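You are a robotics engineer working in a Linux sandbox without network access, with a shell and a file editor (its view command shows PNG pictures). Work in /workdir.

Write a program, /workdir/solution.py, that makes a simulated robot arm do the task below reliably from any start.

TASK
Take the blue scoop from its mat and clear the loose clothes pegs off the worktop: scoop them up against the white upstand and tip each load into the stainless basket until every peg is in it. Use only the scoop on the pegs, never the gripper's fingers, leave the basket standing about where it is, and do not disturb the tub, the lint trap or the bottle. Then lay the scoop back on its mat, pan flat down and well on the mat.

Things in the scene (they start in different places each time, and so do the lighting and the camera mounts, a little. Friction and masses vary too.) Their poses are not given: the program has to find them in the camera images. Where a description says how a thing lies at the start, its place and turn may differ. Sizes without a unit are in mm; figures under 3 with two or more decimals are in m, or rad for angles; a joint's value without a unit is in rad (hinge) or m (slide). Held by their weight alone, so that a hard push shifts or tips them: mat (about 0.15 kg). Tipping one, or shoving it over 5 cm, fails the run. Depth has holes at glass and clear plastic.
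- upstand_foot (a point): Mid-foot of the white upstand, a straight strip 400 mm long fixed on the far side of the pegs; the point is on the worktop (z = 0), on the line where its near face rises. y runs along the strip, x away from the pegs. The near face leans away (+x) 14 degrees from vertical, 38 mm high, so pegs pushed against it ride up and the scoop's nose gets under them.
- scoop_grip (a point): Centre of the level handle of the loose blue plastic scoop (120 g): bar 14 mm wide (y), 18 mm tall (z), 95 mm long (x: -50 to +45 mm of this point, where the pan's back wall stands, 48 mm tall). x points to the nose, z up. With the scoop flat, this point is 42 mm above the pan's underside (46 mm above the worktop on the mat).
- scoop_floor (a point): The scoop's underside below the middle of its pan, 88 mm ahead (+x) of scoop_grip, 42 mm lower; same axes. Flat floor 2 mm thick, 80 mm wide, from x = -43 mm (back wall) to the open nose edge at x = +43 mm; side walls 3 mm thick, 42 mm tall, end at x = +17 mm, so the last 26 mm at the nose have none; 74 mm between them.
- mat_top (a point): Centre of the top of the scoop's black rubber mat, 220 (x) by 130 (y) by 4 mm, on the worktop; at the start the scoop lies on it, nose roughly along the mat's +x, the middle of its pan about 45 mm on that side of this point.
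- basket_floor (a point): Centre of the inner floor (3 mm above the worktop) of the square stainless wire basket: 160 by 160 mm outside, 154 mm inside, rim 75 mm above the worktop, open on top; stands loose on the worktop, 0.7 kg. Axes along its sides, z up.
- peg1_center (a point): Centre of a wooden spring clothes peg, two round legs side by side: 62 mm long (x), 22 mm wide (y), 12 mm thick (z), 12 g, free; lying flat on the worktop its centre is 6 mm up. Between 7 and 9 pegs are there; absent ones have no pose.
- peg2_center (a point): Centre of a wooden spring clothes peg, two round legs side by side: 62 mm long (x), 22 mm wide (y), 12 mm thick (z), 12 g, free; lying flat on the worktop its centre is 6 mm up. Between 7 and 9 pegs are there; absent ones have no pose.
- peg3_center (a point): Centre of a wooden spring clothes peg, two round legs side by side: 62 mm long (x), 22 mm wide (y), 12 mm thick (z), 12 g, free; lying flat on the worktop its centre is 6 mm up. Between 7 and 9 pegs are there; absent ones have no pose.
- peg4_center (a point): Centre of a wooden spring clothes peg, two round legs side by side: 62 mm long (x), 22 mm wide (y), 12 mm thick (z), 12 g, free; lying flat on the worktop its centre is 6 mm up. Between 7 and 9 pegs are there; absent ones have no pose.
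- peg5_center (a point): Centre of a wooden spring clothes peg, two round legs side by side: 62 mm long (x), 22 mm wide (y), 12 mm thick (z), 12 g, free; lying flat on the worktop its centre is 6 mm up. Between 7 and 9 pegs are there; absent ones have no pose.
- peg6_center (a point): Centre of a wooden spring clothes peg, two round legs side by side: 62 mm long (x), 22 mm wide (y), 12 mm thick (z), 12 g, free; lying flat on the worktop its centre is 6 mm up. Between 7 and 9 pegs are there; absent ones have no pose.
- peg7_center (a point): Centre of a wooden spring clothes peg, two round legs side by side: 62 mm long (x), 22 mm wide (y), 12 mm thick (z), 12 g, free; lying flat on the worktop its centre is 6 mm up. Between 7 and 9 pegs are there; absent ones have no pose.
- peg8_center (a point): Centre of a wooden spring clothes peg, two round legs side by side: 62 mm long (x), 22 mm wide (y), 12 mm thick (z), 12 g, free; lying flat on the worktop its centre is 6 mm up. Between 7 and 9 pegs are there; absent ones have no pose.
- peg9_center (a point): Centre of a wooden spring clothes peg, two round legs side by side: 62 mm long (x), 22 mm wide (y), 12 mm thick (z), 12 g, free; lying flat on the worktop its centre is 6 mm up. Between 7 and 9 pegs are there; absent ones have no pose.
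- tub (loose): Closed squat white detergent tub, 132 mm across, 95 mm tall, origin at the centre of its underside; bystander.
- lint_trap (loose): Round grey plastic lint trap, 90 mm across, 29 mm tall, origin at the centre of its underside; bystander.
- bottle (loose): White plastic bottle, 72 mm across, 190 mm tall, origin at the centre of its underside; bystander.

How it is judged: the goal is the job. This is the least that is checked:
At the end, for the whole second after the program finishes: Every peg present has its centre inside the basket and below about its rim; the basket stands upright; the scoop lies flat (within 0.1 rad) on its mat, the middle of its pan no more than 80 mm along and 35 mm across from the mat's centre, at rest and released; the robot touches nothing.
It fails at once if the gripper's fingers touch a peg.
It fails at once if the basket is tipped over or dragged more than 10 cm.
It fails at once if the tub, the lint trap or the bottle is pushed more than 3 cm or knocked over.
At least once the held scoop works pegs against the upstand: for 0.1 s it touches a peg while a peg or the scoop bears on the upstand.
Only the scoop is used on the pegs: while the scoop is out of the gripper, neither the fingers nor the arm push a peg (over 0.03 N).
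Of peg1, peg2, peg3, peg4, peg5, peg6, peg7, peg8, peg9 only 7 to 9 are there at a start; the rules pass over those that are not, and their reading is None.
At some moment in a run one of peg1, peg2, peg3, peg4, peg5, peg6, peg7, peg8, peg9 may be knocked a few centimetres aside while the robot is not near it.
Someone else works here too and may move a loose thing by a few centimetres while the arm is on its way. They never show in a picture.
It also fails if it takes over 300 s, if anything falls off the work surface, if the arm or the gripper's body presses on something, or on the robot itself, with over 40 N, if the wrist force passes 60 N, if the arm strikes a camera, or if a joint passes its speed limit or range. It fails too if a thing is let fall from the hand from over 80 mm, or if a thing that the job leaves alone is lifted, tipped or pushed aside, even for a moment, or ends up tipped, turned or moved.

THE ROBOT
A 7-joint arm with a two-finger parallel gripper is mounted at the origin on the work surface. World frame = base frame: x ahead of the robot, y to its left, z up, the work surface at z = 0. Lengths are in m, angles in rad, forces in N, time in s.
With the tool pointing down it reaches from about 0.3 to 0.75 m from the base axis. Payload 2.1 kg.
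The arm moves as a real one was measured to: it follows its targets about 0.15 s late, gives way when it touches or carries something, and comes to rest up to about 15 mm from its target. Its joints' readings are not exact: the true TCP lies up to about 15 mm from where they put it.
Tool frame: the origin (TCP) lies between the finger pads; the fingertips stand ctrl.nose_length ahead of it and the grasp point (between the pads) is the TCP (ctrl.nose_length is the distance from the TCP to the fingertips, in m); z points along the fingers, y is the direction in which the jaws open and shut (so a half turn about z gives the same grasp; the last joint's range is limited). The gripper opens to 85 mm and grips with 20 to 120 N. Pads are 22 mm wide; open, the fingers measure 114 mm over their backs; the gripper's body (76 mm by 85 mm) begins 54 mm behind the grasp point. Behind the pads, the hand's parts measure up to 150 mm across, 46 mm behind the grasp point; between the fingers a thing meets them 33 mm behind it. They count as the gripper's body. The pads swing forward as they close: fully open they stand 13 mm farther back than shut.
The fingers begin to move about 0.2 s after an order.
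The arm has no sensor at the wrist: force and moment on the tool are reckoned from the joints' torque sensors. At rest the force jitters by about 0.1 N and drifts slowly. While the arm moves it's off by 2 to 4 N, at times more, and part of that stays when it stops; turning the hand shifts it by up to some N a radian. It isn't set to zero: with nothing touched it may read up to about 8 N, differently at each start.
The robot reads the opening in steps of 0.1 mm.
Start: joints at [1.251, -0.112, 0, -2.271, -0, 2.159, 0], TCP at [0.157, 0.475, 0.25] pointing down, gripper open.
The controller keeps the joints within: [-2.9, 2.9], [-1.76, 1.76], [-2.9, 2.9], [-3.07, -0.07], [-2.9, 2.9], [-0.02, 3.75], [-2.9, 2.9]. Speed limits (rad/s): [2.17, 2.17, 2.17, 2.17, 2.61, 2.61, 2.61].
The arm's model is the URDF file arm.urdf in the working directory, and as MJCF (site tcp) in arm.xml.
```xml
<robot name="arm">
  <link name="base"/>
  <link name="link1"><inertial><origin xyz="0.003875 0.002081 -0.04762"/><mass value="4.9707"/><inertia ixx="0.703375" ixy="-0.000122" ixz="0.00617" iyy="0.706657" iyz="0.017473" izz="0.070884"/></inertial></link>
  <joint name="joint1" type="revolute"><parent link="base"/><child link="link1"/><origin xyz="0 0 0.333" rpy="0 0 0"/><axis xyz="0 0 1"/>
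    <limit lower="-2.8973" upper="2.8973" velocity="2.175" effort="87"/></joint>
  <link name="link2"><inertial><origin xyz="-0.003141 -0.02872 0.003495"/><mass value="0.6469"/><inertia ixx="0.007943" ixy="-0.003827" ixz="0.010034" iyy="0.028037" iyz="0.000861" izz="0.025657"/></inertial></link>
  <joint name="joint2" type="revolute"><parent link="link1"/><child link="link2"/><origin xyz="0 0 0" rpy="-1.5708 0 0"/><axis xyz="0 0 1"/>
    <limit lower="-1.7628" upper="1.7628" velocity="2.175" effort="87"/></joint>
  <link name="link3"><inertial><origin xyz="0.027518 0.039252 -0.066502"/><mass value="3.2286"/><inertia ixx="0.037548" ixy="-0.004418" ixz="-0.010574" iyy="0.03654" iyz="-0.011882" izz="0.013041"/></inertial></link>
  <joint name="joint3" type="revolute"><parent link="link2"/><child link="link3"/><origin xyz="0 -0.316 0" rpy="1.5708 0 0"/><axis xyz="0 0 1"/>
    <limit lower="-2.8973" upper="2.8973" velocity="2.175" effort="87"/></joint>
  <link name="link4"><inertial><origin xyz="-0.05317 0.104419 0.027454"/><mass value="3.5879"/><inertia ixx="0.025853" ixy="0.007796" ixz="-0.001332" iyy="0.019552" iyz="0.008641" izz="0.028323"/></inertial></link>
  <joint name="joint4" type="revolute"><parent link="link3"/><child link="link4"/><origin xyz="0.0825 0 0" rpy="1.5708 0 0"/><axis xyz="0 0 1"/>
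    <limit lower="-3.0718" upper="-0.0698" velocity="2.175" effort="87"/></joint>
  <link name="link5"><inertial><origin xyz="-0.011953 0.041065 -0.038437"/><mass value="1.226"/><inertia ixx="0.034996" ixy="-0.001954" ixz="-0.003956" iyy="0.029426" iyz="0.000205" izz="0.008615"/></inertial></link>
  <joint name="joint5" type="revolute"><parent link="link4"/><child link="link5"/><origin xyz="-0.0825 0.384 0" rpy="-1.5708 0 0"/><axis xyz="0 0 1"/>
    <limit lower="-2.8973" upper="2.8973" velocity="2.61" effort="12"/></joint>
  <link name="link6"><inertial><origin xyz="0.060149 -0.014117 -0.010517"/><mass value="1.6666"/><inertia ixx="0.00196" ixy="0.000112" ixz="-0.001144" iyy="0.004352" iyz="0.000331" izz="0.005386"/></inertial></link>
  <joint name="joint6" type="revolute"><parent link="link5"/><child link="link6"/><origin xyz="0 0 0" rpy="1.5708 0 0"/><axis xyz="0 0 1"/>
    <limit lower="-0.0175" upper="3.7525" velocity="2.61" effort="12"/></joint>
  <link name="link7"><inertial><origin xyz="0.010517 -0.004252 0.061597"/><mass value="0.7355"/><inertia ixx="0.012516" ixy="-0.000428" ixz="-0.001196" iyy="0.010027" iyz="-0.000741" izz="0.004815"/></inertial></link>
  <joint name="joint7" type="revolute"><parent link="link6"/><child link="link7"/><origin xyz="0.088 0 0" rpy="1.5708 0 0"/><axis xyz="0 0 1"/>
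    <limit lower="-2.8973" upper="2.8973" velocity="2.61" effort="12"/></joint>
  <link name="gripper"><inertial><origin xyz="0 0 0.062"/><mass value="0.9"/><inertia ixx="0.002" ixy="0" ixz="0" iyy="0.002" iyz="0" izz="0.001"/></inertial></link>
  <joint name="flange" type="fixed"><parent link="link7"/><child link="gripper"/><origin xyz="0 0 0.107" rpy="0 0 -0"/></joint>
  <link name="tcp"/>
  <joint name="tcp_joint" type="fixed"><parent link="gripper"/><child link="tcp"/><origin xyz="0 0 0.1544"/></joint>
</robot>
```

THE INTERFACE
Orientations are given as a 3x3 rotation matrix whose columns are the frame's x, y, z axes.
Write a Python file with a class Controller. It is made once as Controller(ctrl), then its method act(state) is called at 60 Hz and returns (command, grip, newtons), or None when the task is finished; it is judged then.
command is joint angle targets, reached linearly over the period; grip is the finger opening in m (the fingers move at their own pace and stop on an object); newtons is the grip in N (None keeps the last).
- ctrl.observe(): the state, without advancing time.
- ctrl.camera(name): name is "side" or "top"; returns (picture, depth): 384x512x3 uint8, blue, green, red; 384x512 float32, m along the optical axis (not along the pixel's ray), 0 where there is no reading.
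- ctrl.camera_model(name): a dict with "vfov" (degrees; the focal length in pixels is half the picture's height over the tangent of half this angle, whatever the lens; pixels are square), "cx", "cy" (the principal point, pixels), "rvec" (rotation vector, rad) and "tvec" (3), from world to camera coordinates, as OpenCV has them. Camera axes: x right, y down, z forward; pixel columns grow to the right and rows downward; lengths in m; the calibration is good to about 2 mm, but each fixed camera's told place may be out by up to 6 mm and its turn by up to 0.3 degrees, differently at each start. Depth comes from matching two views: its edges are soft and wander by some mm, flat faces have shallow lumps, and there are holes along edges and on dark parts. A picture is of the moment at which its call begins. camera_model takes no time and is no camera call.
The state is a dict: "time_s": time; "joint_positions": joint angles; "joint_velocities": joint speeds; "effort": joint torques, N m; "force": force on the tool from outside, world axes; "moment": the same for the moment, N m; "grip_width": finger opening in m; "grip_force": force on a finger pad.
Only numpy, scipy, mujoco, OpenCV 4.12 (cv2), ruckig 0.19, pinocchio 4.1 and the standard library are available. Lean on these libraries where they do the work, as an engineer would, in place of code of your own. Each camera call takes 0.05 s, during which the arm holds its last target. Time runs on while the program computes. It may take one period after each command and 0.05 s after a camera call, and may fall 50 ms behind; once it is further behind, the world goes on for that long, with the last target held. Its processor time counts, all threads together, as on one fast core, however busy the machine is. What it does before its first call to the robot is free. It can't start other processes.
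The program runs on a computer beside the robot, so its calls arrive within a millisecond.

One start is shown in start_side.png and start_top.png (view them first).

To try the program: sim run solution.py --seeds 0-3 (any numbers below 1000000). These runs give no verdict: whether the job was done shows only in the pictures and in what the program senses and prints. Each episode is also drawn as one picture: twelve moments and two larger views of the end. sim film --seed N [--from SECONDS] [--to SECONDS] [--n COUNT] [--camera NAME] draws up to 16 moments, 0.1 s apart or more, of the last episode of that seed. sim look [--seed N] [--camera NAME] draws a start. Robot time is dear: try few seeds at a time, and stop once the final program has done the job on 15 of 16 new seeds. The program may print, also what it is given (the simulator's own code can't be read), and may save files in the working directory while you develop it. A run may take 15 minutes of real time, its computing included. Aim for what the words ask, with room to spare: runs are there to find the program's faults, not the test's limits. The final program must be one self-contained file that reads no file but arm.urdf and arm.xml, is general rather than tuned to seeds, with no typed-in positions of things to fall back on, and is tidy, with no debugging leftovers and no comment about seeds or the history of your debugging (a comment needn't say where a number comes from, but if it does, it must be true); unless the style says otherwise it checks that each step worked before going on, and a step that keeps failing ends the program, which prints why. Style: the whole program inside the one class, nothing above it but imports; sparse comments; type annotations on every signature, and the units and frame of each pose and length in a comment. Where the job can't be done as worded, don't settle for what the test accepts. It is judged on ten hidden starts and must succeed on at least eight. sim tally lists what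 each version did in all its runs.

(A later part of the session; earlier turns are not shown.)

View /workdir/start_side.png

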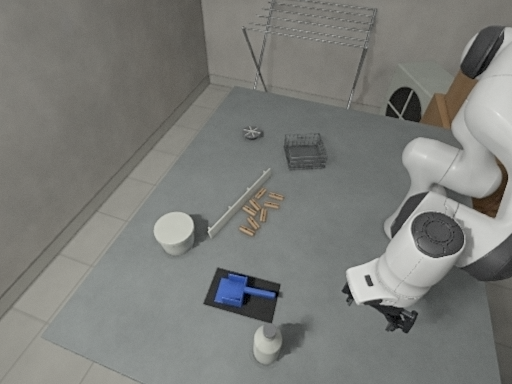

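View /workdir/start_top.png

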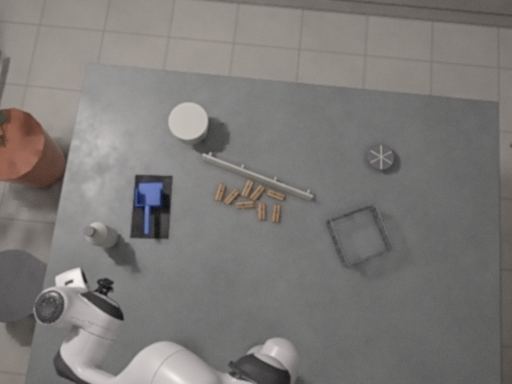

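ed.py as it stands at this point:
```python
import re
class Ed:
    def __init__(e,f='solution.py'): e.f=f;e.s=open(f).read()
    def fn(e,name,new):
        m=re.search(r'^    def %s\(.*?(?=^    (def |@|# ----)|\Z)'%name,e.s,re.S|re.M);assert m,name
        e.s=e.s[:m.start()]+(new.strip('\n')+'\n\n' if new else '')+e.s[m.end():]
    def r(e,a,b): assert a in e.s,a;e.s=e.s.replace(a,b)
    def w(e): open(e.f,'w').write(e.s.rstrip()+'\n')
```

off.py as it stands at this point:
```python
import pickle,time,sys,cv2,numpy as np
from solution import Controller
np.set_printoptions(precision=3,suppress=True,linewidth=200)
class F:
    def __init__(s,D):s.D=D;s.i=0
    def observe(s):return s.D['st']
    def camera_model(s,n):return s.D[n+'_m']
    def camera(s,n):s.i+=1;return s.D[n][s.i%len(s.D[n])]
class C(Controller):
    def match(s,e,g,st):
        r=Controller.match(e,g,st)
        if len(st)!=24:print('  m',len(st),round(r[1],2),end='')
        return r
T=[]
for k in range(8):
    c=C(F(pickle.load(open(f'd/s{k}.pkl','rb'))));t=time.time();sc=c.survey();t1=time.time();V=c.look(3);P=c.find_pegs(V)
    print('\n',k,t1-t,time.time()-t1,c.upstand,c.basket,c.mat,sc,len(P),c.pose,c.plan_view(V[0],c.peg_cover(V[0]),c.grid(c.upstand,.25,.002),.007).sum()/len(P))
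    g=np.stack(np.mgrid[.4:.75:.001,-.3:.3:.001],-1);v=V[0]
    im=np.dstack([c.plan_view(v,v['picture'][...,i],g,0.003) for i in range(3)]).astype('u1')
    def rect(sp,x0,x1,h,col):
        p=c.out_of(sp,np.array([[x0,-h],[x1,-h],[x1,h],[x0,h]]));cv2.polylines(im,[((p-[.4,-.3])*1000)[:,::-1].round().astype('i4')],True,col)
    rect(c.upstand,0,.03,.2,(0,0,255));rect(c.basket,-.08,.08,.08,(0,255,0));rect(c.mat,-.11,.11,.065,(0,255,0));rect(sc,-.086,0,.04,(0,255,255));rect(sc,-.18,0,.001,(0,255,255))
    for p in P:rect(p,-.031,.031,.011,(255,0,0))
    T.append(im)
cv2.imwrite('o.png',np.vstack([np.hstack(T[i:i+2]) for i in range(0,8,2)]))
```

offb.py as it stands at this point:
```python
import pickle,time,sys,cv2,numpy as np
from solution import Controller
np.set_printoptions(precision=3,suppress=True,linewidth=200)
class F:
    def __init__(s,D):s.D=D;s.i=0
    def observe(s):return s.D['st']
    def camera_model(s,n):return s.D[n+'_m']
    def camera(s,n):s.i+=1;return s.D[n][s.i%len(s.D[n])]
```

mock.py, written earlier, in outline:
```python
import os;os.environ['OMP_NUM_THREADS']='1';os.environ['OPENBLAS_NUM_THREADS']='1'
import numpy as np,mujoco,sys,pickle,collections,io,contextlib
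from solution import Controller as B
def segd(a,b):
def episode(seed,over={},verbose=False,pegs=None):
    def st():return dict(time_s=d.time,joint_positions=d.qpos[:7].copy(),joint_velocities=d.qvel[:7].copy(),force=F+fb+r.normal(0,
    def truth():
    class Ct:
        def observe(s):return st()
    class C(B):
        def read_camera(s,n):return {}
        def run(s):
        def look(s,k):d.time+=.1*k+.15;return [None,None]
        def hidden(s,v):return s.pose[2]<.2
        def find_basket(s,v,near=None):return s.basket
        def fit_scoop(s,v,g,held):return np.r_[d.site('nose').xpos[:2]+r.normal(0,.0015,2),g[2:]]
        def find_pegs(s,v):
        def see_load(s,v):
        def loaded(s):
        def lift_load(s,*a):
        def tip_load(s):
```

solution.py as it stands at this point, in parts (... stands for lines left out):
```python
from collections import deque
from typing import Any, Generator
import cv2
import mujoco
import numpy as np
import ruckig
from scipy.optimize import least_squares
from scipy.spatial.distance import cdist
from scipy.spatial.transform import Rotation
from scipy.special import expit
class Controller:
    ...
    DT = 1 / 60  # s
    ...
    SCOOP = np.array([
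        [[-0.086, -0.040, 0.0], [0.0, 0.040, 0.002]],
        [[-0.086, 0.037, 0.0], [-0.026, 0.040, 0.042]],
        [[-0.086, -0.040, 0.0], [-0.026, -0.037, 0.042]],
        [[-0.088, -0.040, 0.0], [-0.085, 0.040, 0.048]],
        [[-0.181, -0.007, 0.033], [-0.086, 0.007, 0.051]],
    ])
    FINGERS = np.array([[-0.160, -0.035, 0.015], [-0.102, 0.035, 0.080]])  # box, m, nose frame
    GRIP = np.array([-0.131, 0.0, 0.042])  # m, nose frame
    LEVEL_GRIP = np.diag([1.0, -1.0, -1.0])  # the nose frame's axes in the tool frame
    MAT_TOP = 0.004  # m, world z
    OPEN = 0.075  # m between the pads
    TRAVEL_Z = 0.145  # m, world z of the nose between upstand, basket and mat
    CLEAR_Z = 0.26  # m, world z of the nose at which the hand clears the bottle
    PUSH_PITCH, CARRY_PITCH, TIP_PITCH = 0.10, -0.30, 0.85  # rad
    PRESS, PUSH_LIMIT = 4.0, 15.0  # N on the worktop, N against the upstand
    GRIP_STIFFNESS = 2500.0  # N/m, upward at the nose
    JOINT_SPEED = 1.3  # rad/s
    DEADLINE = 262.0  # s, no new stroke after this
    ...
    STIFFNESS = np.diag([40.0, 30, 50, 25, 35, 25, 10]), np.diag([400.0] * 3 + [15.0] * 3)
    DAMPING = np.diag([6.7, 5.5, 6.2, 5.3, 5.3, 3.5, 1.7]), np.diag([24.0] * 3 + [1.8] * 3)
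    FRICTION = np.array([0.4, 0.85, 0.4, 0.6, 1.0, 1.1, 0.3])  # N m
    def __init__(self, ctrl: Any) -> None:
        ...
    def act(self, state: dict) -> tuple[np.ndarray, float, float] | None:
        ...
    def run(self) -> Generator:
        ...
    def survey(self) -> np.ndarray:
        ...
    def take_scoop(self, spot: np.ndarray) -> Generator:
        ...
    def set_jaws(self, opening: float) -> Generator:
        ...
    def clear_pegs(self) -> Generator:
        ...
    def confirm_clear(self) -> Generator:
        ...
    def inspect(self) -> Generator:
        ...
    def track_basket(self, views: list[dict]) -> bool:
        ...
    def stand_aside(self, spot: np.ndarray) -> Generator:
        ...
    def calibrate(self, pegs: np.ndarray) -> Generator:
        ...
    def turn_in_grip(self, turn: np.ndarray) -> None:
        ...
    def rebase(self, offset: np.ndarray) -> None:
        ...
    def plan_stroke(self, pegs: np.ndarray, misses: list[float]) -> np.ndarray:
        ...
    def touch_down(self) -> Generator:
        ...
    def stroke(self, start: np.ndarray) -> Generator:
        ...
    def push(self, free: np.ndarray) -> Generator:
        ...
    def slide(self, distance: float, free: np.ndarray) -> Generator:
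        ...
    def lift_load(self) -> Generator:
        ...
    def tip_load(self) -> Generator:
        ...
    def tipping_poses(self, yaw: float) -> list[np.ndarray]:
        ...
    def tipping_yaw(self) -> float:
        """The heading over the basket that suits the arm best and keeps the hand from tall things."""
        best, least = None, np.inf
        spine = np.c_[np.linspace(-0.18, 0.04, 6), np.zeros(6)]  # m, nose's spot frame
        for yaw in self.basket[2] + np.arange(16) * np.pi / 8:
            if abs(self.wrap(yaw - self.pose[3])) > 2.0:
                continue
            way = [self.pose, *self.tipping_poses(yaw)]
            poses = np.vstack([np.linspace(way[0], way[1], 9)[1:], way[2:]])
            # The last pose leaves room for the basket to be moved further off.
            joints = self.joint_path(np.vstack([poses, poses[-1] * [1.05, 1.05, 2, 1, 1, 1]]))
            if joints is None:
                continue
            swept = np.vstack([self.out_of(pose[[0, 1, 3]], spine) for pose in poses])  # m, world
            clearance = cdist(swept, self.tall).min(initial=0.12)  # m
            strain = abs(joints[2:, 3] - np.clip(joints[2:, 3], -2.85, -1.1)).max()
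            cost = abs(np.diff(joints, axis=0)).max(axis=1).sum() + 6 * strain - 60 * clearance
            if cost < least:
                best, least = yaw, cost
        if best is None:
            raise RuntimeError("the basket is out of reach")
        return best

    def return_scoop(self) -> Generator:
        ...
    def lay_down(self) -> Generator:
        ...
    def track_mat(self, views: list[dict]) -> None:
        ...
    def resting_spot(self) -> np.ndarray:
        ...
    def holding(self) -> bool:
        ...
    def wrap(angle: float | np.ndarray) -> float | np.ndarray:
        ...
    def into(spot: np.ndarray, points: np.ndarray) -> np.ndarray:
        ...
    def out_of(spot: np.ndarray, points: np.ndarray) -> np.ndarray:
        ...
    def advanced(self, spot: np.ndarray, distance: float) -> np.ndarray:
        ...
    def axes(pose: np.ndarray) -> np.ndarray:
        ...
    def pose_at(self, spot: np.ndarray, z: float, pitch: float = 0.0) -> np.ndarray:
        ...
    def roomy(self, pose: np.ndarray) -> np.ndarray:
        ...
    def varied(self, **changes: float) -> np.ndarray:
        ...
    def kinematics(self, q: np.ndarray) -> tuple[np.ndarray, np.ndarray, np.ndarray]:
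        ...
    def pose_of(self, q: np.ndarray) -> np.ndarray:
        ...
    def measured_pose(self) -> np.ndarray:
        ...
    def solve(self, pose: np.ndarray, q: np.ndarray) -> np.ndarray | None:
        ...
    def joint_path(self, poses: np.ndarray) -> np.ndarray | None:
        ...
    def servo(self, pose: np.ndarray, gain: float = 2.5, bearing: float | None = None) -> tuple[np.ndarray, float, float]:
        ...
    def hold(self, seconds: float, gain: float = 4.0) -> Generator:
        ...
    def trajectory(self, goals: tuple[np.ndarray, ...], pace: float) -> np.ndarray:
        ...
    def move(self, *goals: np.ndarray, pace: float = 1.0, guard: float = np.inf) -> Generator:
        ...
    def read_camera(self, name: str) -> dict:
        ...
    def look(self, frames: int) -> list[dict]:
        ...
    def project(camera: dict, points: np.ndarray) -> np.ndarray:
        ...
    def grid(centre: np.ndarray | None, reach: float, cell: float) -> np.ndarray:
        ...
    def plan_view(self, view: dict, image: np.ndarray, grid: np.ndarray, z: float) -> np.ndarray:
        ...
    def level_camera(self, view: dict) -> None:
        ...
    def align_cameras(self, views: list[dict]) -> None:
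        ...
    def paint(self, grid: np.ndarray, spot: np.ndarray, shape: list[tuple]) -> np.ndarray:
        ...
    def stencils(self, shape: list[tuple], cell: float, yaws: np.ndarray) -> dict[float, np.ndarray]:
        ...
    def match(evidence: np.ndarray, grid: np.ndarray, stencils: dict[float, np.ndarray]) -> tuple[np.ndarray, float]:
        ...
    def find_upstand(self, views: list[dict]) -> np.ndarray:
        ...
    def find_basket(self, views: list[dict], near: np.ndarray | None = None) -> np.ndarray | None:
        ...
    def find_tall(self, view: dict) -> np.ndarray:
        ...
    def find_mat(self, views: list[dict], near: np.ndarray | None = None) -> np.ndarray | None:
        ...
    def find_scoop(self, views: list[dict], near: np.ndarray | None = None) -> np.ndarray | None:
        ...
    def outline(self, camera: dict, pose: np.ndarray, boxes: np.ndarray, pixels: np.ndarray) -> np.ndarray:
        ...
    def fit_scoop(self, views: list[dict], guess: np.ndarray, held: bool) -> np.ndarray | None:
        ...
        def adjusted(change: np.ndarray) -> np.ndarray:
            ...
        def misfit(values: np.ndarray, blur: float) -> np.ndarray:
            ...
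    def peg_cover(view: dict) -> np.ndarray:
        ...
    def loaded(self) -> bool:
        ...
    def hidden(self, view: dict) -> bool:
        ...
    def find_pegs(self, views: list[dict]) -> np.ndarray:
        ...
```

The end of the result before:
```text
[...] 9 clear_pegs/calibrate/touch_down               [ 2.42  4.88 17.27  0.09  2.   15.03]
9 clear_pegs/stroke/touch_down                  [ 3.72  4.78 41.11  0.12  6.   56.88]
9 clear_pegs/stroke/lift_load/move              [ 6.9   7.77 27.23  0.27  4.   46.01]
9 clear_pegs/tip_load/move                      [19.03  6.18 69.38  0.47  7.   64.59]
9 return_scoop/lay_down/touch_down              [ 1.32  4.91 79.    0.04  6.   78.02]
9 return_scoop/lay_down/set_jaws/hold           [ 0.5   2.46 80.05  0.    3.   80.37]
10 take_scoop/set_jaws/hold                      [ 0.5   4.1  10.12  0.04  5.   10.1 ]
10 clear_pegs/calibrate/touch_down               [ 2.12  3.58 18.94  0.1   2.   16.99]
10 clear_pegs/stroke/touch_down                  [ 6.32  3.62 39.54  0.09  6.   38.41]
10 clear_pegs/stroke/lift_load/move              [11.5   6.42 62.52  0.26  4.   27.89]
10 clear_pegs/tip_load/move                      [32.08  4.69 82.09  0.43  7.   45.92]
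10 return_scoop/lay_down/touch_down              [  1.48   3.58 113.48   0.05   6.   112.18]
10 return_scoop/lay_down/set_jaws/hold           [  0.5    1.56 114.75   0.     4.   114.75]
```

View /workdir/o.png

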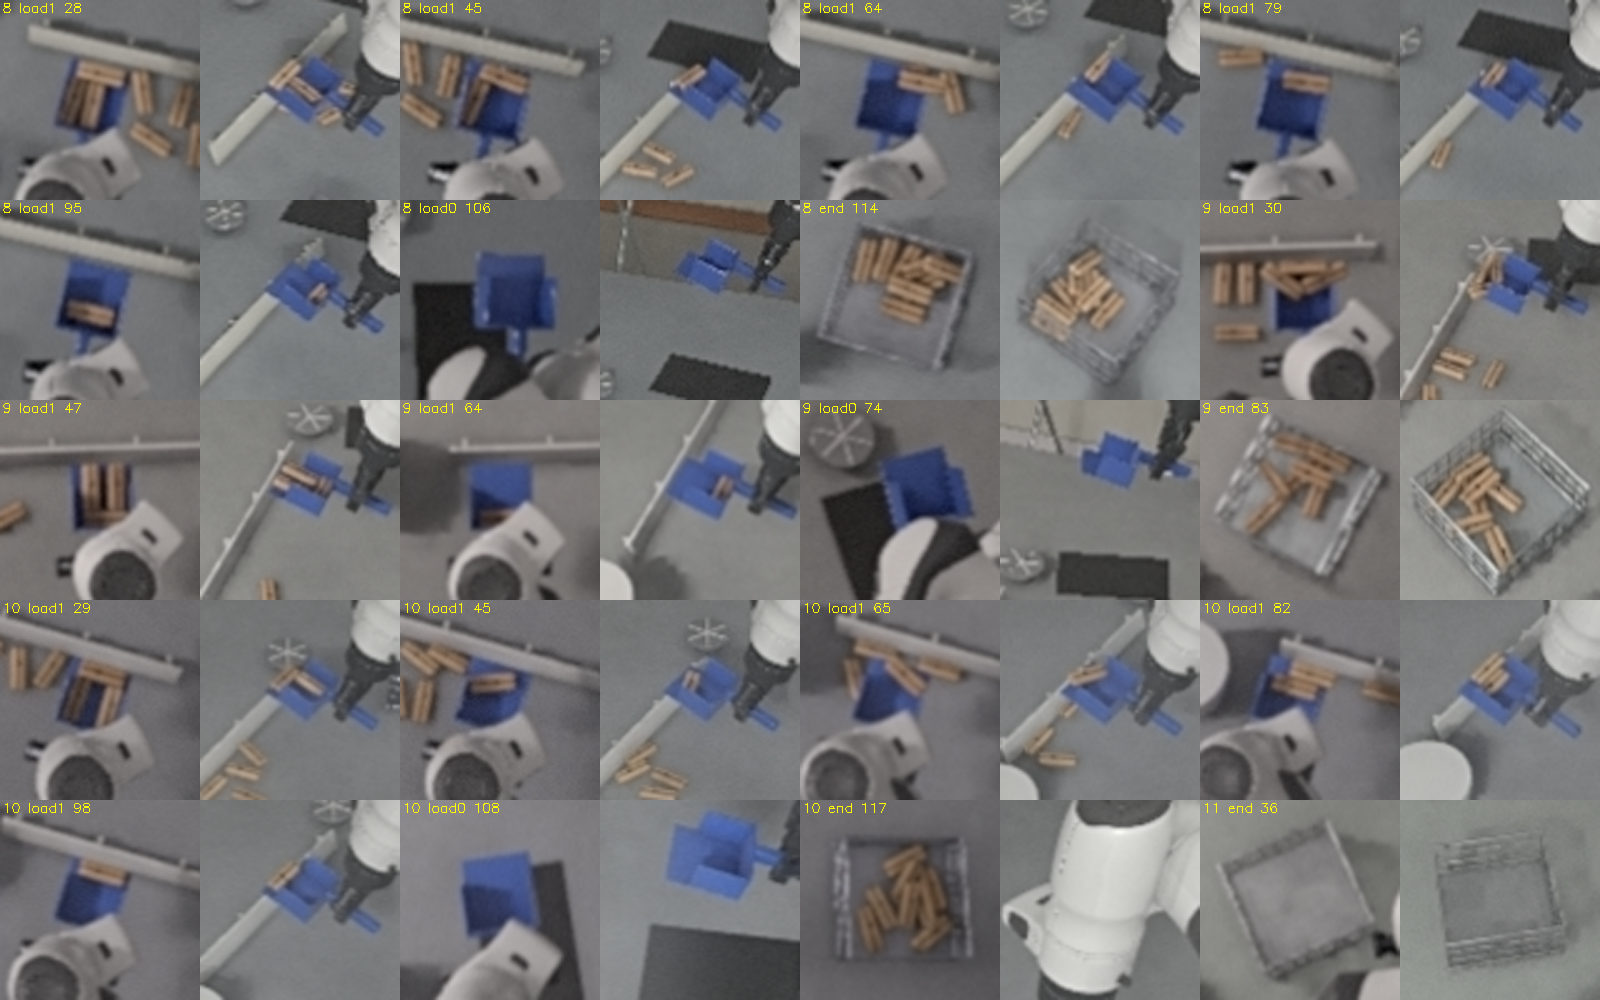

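```bash
cd /workdir; cat solution.py > cap.py; cat >> cap.py <<'E'
import pickle
Base=Controller
class Controller(Base):
    def fit_scoop(s,V,g,held):
        r=super().fit_scoop(V,g,held);print(g,r)
        if r is None:
            pickle.dump((V,s.state),open('d/hov.pkl','wb'))
            cv2.imwrite('o.png',np.hstack([cv2.resize(cv2.getRectSubPix(v['picture'],(140,140),tuple(map(float,s.project(v['camera'],g[:3])))),None,fx=4,fy=4) for v in V]));raise RuntimeError('x')
        return r
E
sim run cap.py --seeds 11
```

View /workdir/o.png

```text
seed 11: ran (8.26 s, 0.79 s of it while the program computed)
  peaks (forces smoothed over 0.04 s; joint_speed as a share of its limit): {'wrist_N': 2.21, 'joint_speed': 0.52}
  printed:
    [ 0.59898998 -0.41092841  0.004      -0.02159265  0.          0.        ] [ 0.60144042 -0.41264388  0.004      -0.0446778   0.          0.        ]
    [ 0.55721011 -0.48451933  0.004      -1.34159265  0.          0.        ] None
    Stopped: x
seed 11 drawn, picture: /workdir/pics/film_22_11.png
1 run
```

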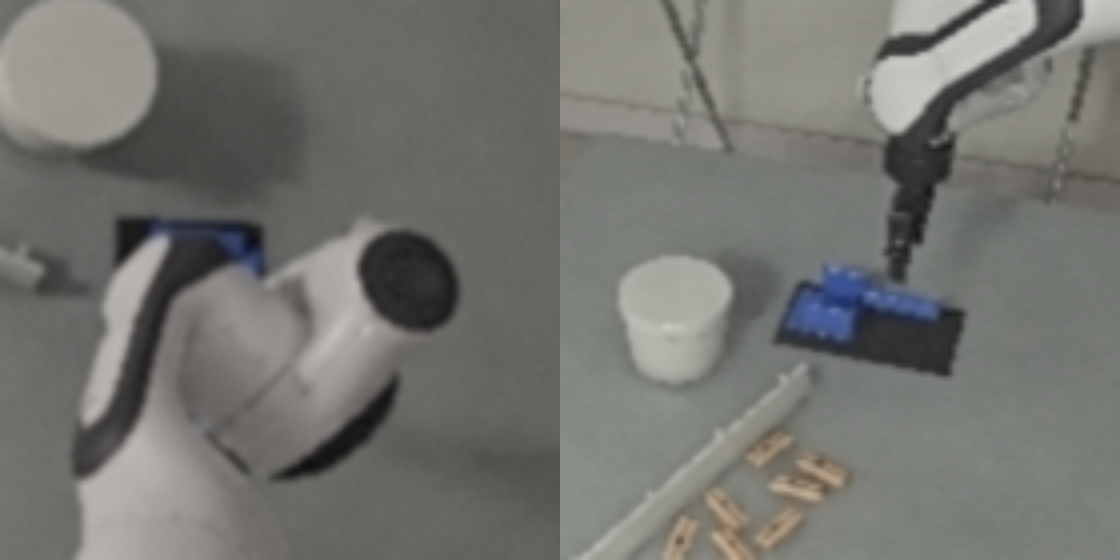

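```bash
cd /workdir; cat > e4.py <<'E'
from ed import *
e=Ed()
e.fn('find_scoop','''
    def find_scoop(self, views: list[dict], near: np.ndarray | None = None) -> np.ndarray | None:
        """The spot of the nose of the scoop lying on its mat."""
        blue = np.vstack([view["points"][(view["blue"] > 0.2) & (abs(view["points"][..., 2] - 0.03) < 0.04)]
                          for view in views])  # m, world
        if len(blue) < 100:
            return None
        grid = self.grid(np.median(blue, axis=0), 0.16, 0.004)
        evidence = KDTree(blue[:, :2]).query(grid)[0] < 0.005
        shape = [(0.0, 0.043, 0.04, 1.0), (-0.09, 0.047, 0.008, 2.5)]  # m, about the middle of the pan
        pan = self.match(evidence, grid, self.stencils(shape, 0.004, np.arange(-np.pi, np.pi, 0.1)))[0]
        pose = self.fit_scoop(views, self.pose_at(self.advanced(pan, 0.043), self.MAT_TOP), held=False)
        return None if pose is None else pose[[0, 1, 3]]
''')
e.r('def find_scoop(self, views: list[dict], near: np.ndarray | None = None)','def find_scoop(self, views: list[dict])')
e.r('from scipy.spatial.distance','from scipy.spatial import KDTree\nfrom scipy.spatial.distance')
e.r('if area < 200:','if area < 150:')
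e.fn('take_scoop','''
    def take_scoop(self, spot: np.ndarray) -> Generator:
        fresh = False  # whether the spot comes from a look just before this approach
        for _ in range(5):
            yield from self.move(self.raised(), self.pose_at(spot, self.CLEAR_Z), self.pose_at(spot, 0.08))
            yield from self.hold(0.15)
            seen = self.find_scoop(self.look(2))
            if seen is None and not fresh:
                spot, fresh = (yield from self.uncover_scoop(spot)), True
                continue
            spot, fresh = spot if seen is None else seen, False
            descent = [self.pose_at(spot, z) for z in (0.06, self.MAT_TOP)]
            if not (yield from self.move(*descent, pace=0.2, guard=10.0)):
                continue
            yield from self.hold(0.4)
            seen = self.fit_scoop(self.look(1), self.pose, held=True)
            if seen is not None and np.linalg.norm(seen[:2] - spot[:2]) > 0.012:
                spot = seen[[0, 1, 3]]
                continue
            yield from self.set_jaws(0.0)
            if self.holding():
                yield from self.move(self.varied(z=self.TRAVEL_Z), pace=0.7)
                return
            yield from self.set_jaws(self.OPEN)
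        yield from self.move(self.raised())
        raise RuntimeError("cannot grasp the scoop")

    def uncover_scoop(self, spot: np.ndarray) -> Generator:
        """Moves the arm clear of a spot and returns the spot at which the scoop then shows."""
        yield from self.stand_aside(spot)
        seen = self.find_scoop(self.look(3))
        if seen is None:
            raise RuntimeError("cannot see the scoop lying on its mat")
        return seen
''')
e.r('self.opening, self.squeeze = self.OPEN, 40.0','self.opening = self.OPEN');e.r('self.opening, self.squeeze','self.opening, self.SQUEEZE')
e.r('    TRAVEL_Z =','    SQUEEZE = 120.0  # N\n    TRAVEL_Z =')
e.r('''            spot = self.find_scoop(views, self.mat)
            if spot is None:
                raise RuntimeError("cannot see the scoop on its mat")
''','''            spot = self.find_scoop(views)
            if spot is None:
                spot = yield from self.uncover_scoop(self.mat)
''')
e.r('self.varied(z=self.CLEAR_Z, pitch=0.3)','self.raised()');e.r('self.varied(z=self.CLEAR_Z)','self.raised()')
e.r('''    # ---- Arm ----''','''    def raised(self) -> np.ndarray:
        """The pose above the present one from which the hand can swing over everything."""
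        return self.varied(z=self.CLEAR_Z, pitch=min(self.pose[4], 0.3))

    # ---- Arm ----''')
a=e.s.index('        felt = self.measured_pose()');b=e.s.index('    def turn_in_grip')
e.s=e.s[:a]+'''        if not self.sight_scoop(self.look(3)):
            raise RuntimeError("cannot see the scoop in the gripper")
        yield from self.move(self.varied(z=0.035))

    def sight_scoop(self, views: list[dict]) -> bool:
        """Corrects the believed place of the held scoop to where the cameras show it, if they do."""
        felt = self.measured_pose()
        seen = self.fit_scoop(views, felt, held=True)
        if seen is not None:
            self.rebase(seen[:3] - felt[:3])
        return seen is not None

'''+e.s[b:]
e.fn('tip_load','''
    def tip_load(self) -> Generator:
        shift_at_pegs = self.shift.copy()  # m, world
        for _ in range(3):
            yaw = self.tipping_yaw()
            yield from self.move(*self.tipping_poses(yaw)[:2], pace=0.7)
            yield from self.hold(0.2)
            views = self.look(3)
            self.sight_scoop(views)
            if not self.track_basket(views):
                yield from self.stand_aside(self.basket, pace=0.6)
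                if not self.track_basket(self.look(3)):
                    raise RuntimeError("the basket is no longer where it stood")
                level = self.tipping_poses(yaw)[1]
                yield from self.move(np.r_[level[:2], self.CLEAR_Z, level[3:]], level, pace=0.6)
            poured = yield from self.move(*self.tipping_poses(yaw)[1:], pace=0.6, guard=9.0)
            if poured:
                yield from self.hold(0.25)
            yield from self.move(self.varied(z=0.125), pace=0.7)
            yield from self.hold(0.1)
            self.rebase(shift_at_pegs - self.shift)
            if poured:
                return
        raise RuntimeError("the scoop keeps meeting something over the basket")
''')
e.r('def stand_aside(self, spot: np.ndarray)','def stand_aside(self, spot: np.ndarray, pace: float = 1.0)')
e.r('self.CLEAR_Z, -0.1))','self.CLEAR_Z, -0.1), pace=pace)')
e.r('DEADLINE = 262.0','DEADLINE = 255.0')
# the swing from the mat may turn the scoop half round, so it is made above the bottle
e.r('yield from self.move(self.varied(z=self.TRAVEL_Z), pace=0.7)\n                return','yield from self.move(self.raised(), pace=0.7)\n                return')
e.w()
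e=Ed('hook.py')
e.r("def find_scoop(s,V,near=None): r=super().find_scoop(V,near)","def find_scoop(s,V): r=super().find_scoop(V)")
e.r("def stand_aside(s,*a):","def stand_aside(s,*a,**k):");e.r("super().stand_aside(*a)","super().stand_aside(*a,**k)");e.w()
e=Ed('mock.py')
e.r(";n=r.integers(7,10);",""";n=r.integers(7,10)
    while seed>=1000:
        up=np.array([r.uniform(.53,.74),r.uniform(-.1,.1),r.uniform(-.5,.5)]);a=r.choice([-1,1])*r.uniform(.45,.9);bk=np.r_[r.uniform(.46,.73)*np.array([np.cos(a),np.sin(a)]),r.uniform(0,1.57)];l=B.into(up,bk[:2])
        if abs(l[1])>.32 or(l[0]<-.13 and abs(l[1])>.28):break
    """);e.w()
E
python e4.py; python off.py | grep -v ' m ' | cut -c40-150; cat > kt.py <<'E'
from offb import *
D=pickle.load(open('d/s0.pkl','rb'));c=Controller(F(D));V,st=pickle.load(open('d/hov.pkl','rb'));print(c.find_scoop(V))
for k in range(8):
    c=Controller(F(pickle.load(open(f'd/s{k}.pkl','rb'))));a=c.survey();V=c.look(2);print(c.find_scoop(V[1:])-a,c.find_scoop(V[:1])-a,len(c.tall),c.tall.mean(0),c.tall.std(0))
r=np.random.default_rng(0);bad=0
for i in range(200):
    c=Controller(F(D));m=np.array([r.uniform(.38,.63),r.choice([-1,1])*r.uniform(.2,.44)]);y=r.uniform(-np.pi,np.pi)
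    if np.hypot(*m)>.69:continue
    sp=c.advanced(np.r_[m,y],.06)
    try:
      for j,G in enumerate(([c.raised(),c.pose_at(sp,.26),c.pose_at(sp,.004)],[c.pose_at(sp,.26)],[c.pose_at(np.array([.5,0,0]),z,.1) for z in(.26,.03)])):
        T=c.trajectory(G,1);c.q=c.joint_path(np.vstack([T[::6],T[-1]]))[-1];c.pose=T[-1]
    except TypeError:bad+=1;print(j,m,round(y,2),'grip r',np.hypot(*c.advanced(sp,-.131)[:2]).round(2))
print(bad)
E
python kt.py;  python -c "
from mock import *
R=batch(range(1000,1080))"
```

```text
87 [ 0.699 -0.029 -0.101] [ 0.588 -0.346  1.25 ] [0.616 0.266 0.12 ] [0.689 0.288 0.225] 7 [0.198 0.598 0.207 1
2 [ 0.669  0.031 -0.186] [ 0.46  -0.382  1.15 ] [0.396 0.402 3.06 ] [ 0.496  0.387 -0.144] 9 [0.198 0.598 0.207
26 [ 0.703  0.026 -0.098] [ 0.52  -0.438  1.55 ] [0.44  0.226 2.88 ] [0.376 0.253 2.833] 9 [0.198 0.598 0.207 1
3 [ 0.563 -0.067 -0.372] [ 0.384 -0.39   1.35 ] [0.44  0.258 2.94 ] [0.398 0.266 2.912] 9 [0.198 0.598 0.207 1.
7 [ 0.644 -0.012 -0.487] [ 0.408 -0.31   0.7  ] [0.568 0.342 2.94 ] [ 0.671  0.342 -0.085] 7 [0.198 0.598 0.207
 [0.674 0.074 0.1  ] [0.468 0.462 0.45 ] [ 0.576 -0.226  2.88 ] [ 0.681 -0.246 -0.296] 9 [0.198 0.598 0.207 1.2
4 [ 0.708 -0.046  0.119] [0.4   0.382 0.7  ] [ 0.456 -0.426  3.06 ] [ 0.562 -0.437 -0.213] 8 [0.198 0.598 0.207
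6 [ 0.675  0.076 -0.124] [0.44  0.398 1.5  ] [ 0.46  -0.318  0.24 ] [ 0.455 -0.265  1.818] 7 [0.198 0.598 0.207
[ 0.603 -0.413 -0.071]
[-0.001  0.001 -0.   ] [ 0.001 -0.002 -0.007] 104 [0.409 0.541] [0.016 0.015]
[ 0.001 -0.     0.001] [-0.001  0.     0.   ] 90 [0.348 0.532] [0.014 0.014]
[-0.001 -0.001  0.   ] [ 0.001  0.001 -0.002] 97 [0.386 0.53 ] [0.016 0.014]
[-0.     0.001 -0.004] [ 0.    -0.001  0.003] 89 [0.378 0.504] [0.015 0.014]
[-0.001  0.001  0.003] [ 0.002 -0.001 -0.006] 92 [0.421 0.495] [0.016 0.014]
[0.001 0.003 0.01 ] [-0.    -0.    -0.001] 90 [0.353 0.56 ] [0.015 0.014]
[-0.002  0.002  0.003] [ 0.001 -0.     0.   ] 100 [0.351 0.544] [0.016 0.015]
[-0.003  0.003  0.017] [ 0.001 -0.001 -0.002] 98 [0.378 0.559] [0.015 0.014]
0 [0.539 0.21 ] -3.04 grip r 0.65
0 [0.395 0.281] -2.2 grip r 0.55
0 [0.493 0.255] -2.81 grip r 0.63
0 [0.481 0.248] -2.57 grip r 0.61
0 [ 0.484 -0.371] 2.71 grip r 0.68
0 [ 0.619 -0.236] 2.97 grip r 0.73
0 [0.448 0.427] -2.34 grip r 0.69
0 [ 0.402 -0.295] 2.35 grip r 0.57
0 [0.412 0.218] -2.7 grip r 0.54
0 [0.495 0.39 ] -2.56 grip r 0.7
1 [0.531 0.419] -2.73 grip r 0.75
0 [ 0.486 -0.229] 2.73 grip r 0.61
0 [0.479 0.425] -2.55 grip r 0.71
0 [ 0.445 -0.371] 2.16 grip r 0.65
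0 [ 0.45  -0.336] 2.51 grip r 0.63
0 [ 0.438 -0.264] 2.28 grip r 0.58
0 [ 0.501 -0.276] 2.45 grip r 0.64
0 [0.426 0.291] -2.39 grip r 0.59
0 [0.618 0.216] -2.97 grip r 0.72
19
{} {'jam': 0.1, 'strokes': 4.89, 'empty': 0.11, 'spill': 0.0, 'left': 0.11, 'fail': 0.01, 't': 112.73} tmax 176 F 21 v 1.54
   FAIL 1048 Stopped: the way to pose [ 0.45 -0.54  0.11  0.86 -0.05  0.  ] is out of reach 1 pegs [[-51, -34, 30], [-100, 52, 54], [-39, 38, 172], [-51, -105, 17 spill 0
```

```bash
cd /workdir; cat > k2.py <<'E'
from offb import *
D=pickle.load(open('d/s0.pkl','rb'))
for r in(.5,.6,.7,.75):
  for z in(.004,.26):
    c=Controller(F(D));q=np.array([0,.3,0,-2,0,2.3,0.])
    for ph in np.arange(0,3.2,.02):
        n=c.solve(c.pose_at(c.advanced(np.array([r,0,ph]),.131),z),q)
        if n is None:break
        q=n
    print(r,z,round(ph,2),q)
E
python k2.py
```

```text
0.5 0.004 3.06 [-0.484  0.315  0.451 -2.39  -0.294  2.658 -2.831]
0.5 0.26 2.86 [ 0.14  -0.162 -0.134 -2.187 -0.024  2.026 -2.821]
0.6 0.004 3.12 [-0.473  0.554  0.479 -2.016 -0.404  2.478 -2.832]
0.6 0.26 2.86 [-0.097  0.14   0.103 -1.824 -0.016  1.964 -2.829]
0.7 0.004 3.06 [-0.332  0.796  0.403 -1.564 -0.379  2.282 -2.828]
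0.7 0.26 2.92 [-0.186  0.492  0.25  -1.329 -0.12   1.807 -2.837]
0.75 0.004 3.02 [-0.246  0.951  0.356 -1.262 -0.347  2.153 -2.837]
0.75 0.26 2.9 [-0.118  0.741  0.218 -0.921 -0.147  1.649 -2.824]
```

```bash
cd /workdir; cat > e5.py <<'E'
from ed import *
e=Ed()
e.fn('raised','''
    def grasp_pose(self, spot: np.ndarray, z: float, pitch: float = 0.0) -> np.ndarray:
        """As pose_at, but turned about the grip to keep the last joint in range; the shutting jaws do the rest."""
        grip = self.out_of(spot, self.GRIP[:2])  # m, world
        bearing = np.arctan2(grip[1], grip[0])
        limit = np.interp(z, [0.0, self.CLEAR_Z], [2.92, 2.68])  # rad: low down, the elbow's swivel adds to it
        yaw = bearing + np.clip(self.wrap(spot[2] - bearing), -limit, limit)
        return self.pose_at(self.advanced(np.r_[grip, yaw], -self.GRIP[0]), z, pitch)

    def raised(self) -> np.ndarray:
        """The pose above the present one from which the hand can swing over everything."""
        return self.grasp_pose(self.pose[[0, 1, 3]], self.CLEAR_Z, min(self.pose[4], 0.3))
''')
e.r('self.pose_at(spot, self.CLEAR_Z), self.pose_at(spot, 0.08))','*(self.grasp_pose(spot, z) for z in (self.CLEAR_Z, 0.08)))')
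e.r('''            descent = [self.pose_at(spot, z) for z in (0.06, self.MAT_TOP)]
''','''            descent = [self.grasp_pose(spot, z) for z in (0.06, self.MAT_TOP)]
''')
# keep the winding already chosen when the scoop points straight at the robot
e.r('''        yaw = bearing + np.clip(self.wrap(spot[2] - bearing), -limit, limit)
''','''        lean = 0.1 * (self.pose[3] - bearing)  # rad, favours the way the hand is already wound
        yaw = bearing + np.clip(lean + self.wrap(spot[2] - bearing - lean), -limit, limit)
''')
e.r('self.look(1), self.pose, held=True','self.look(1), self.pose_at(spot, self.MAT_TOP), held=True')
e.r('''            cost = abs(np.diff(joints, axis=0)).max(axis=1).sum() + 6 * strain''','''            strain += max(0.0, abs(joints[:, 6]).max() - 2.2)
            cost = abs(np.diff(joints, axis=0)).max(axis=1).sum() + 6 * strain''')
e.w()
e=Ed('kt.py');e.r('c.pose_at(sp,.26),c.pose_at(sp,.004)],[c.pose_at(sp,.26)]','c.grasp_pose(sp,.26),c.grasp_pose(sp,.004)],[c.grasp_pose(sp,.26)]');e.r('range(200)','range(500)');e.r('range(8)','range(0)');e.w()
E
python e5.py; python kt.py; python mock.py 1048 | tail -1
for s in $(seq 12 51); do sim look --seed $s --camera top >/dev/null; done; ls pics | grep 51; python - <<'E'
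import cv2,numpy as np,glob
T=[]
for s in range(12,52):
    a=cv2.imread(glob.glob(f'pics/look*_{s}*.png')[0])[80:300,60:460].copy();cv2.putText(a,str(s),(5,20),0,.7,(0,255,255),2);T.append(a)
cv2.imwrite('o.png',np.vstack([np.hstack(T[i:i+5]) for i in range(0,40,5)]))
E
```

View /workdir/o.png

```text
[ 0.603 -0.413 -0.071]
0
(1048, Counter({'t': 16.916698400001415, 'left': np.int64(9), 'strokes': 1, 'fail': 1, 'jam': np.int64(0), 'empty': np.int64(0)}), np.float64(13.918651470506898), np.float64(1.4271871784703043), 'Stopped: the way to pose [ 0.45 -0.54  0.11  0.86 -0.05  0.  ] is out of reach\n')
Traceback (most recent call last):
  File "<stdin>", line 4, in <module>
IndexError: list index out of range
```

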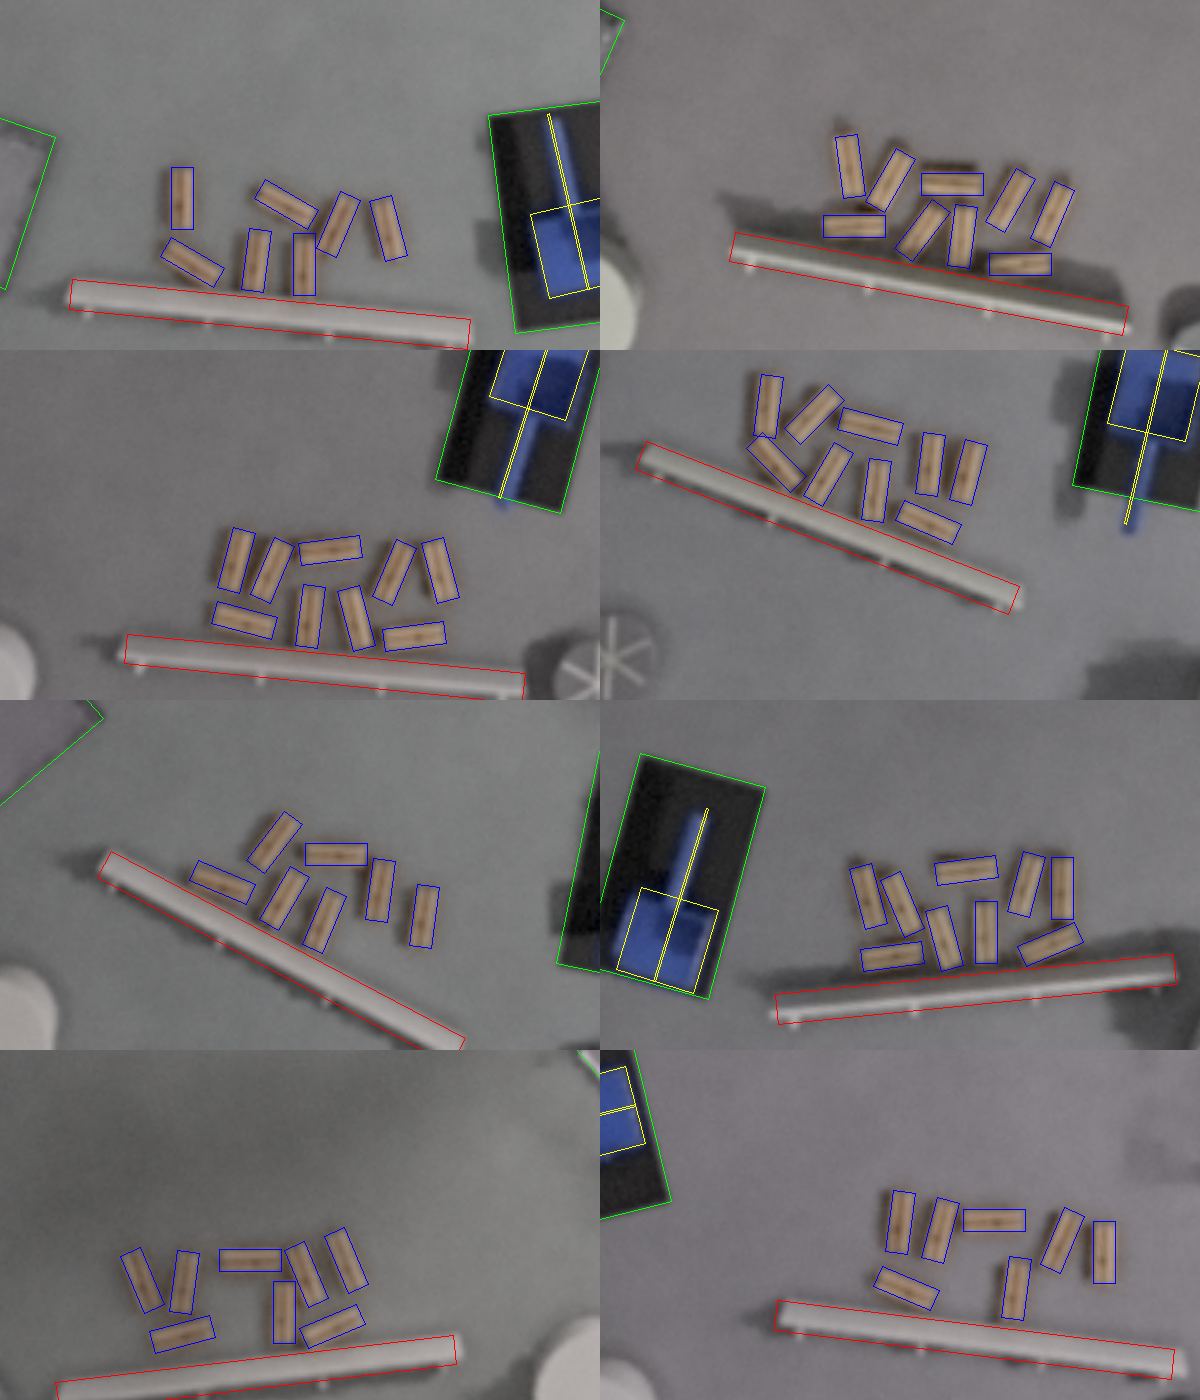

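```bash
cd /workdir; sed -i 's/lean = 0.1 \*/lean = 0.02 */' solution.py; python - <<'E'
import cv2,numpy as np,glob,os
T=[]
for s,f in zip(range(12,52),sorted(glob.glob('pics/look*'),key=os.path.getmtime)[-40:]):
    a=cv2.imread(f)[80:300,60:460].copy();cv2.putText(a,str(s),(5,20),0,.7,(0,255,255),2);T.append(a)
cv2.imwrite('o.png',np.vstack([np.hstack(T[i:i+5]) for i in range(0,40,5)]))
from mock import *
o=B.joint_path
def jp(s,p):
    r=o(s,p)
    if len(p)==12:print(p[-1,3].round(2),None if r is None else (r[8],r[-1]))
    elif r is None:
        k=len(p)
        while o(s,p[:k]) is None:k-=1
        print(o(s,p[:k])[-6:],p[k])
    return r
B.joint_path=jp;episode(1048)
E
```

View /workdir/o.png

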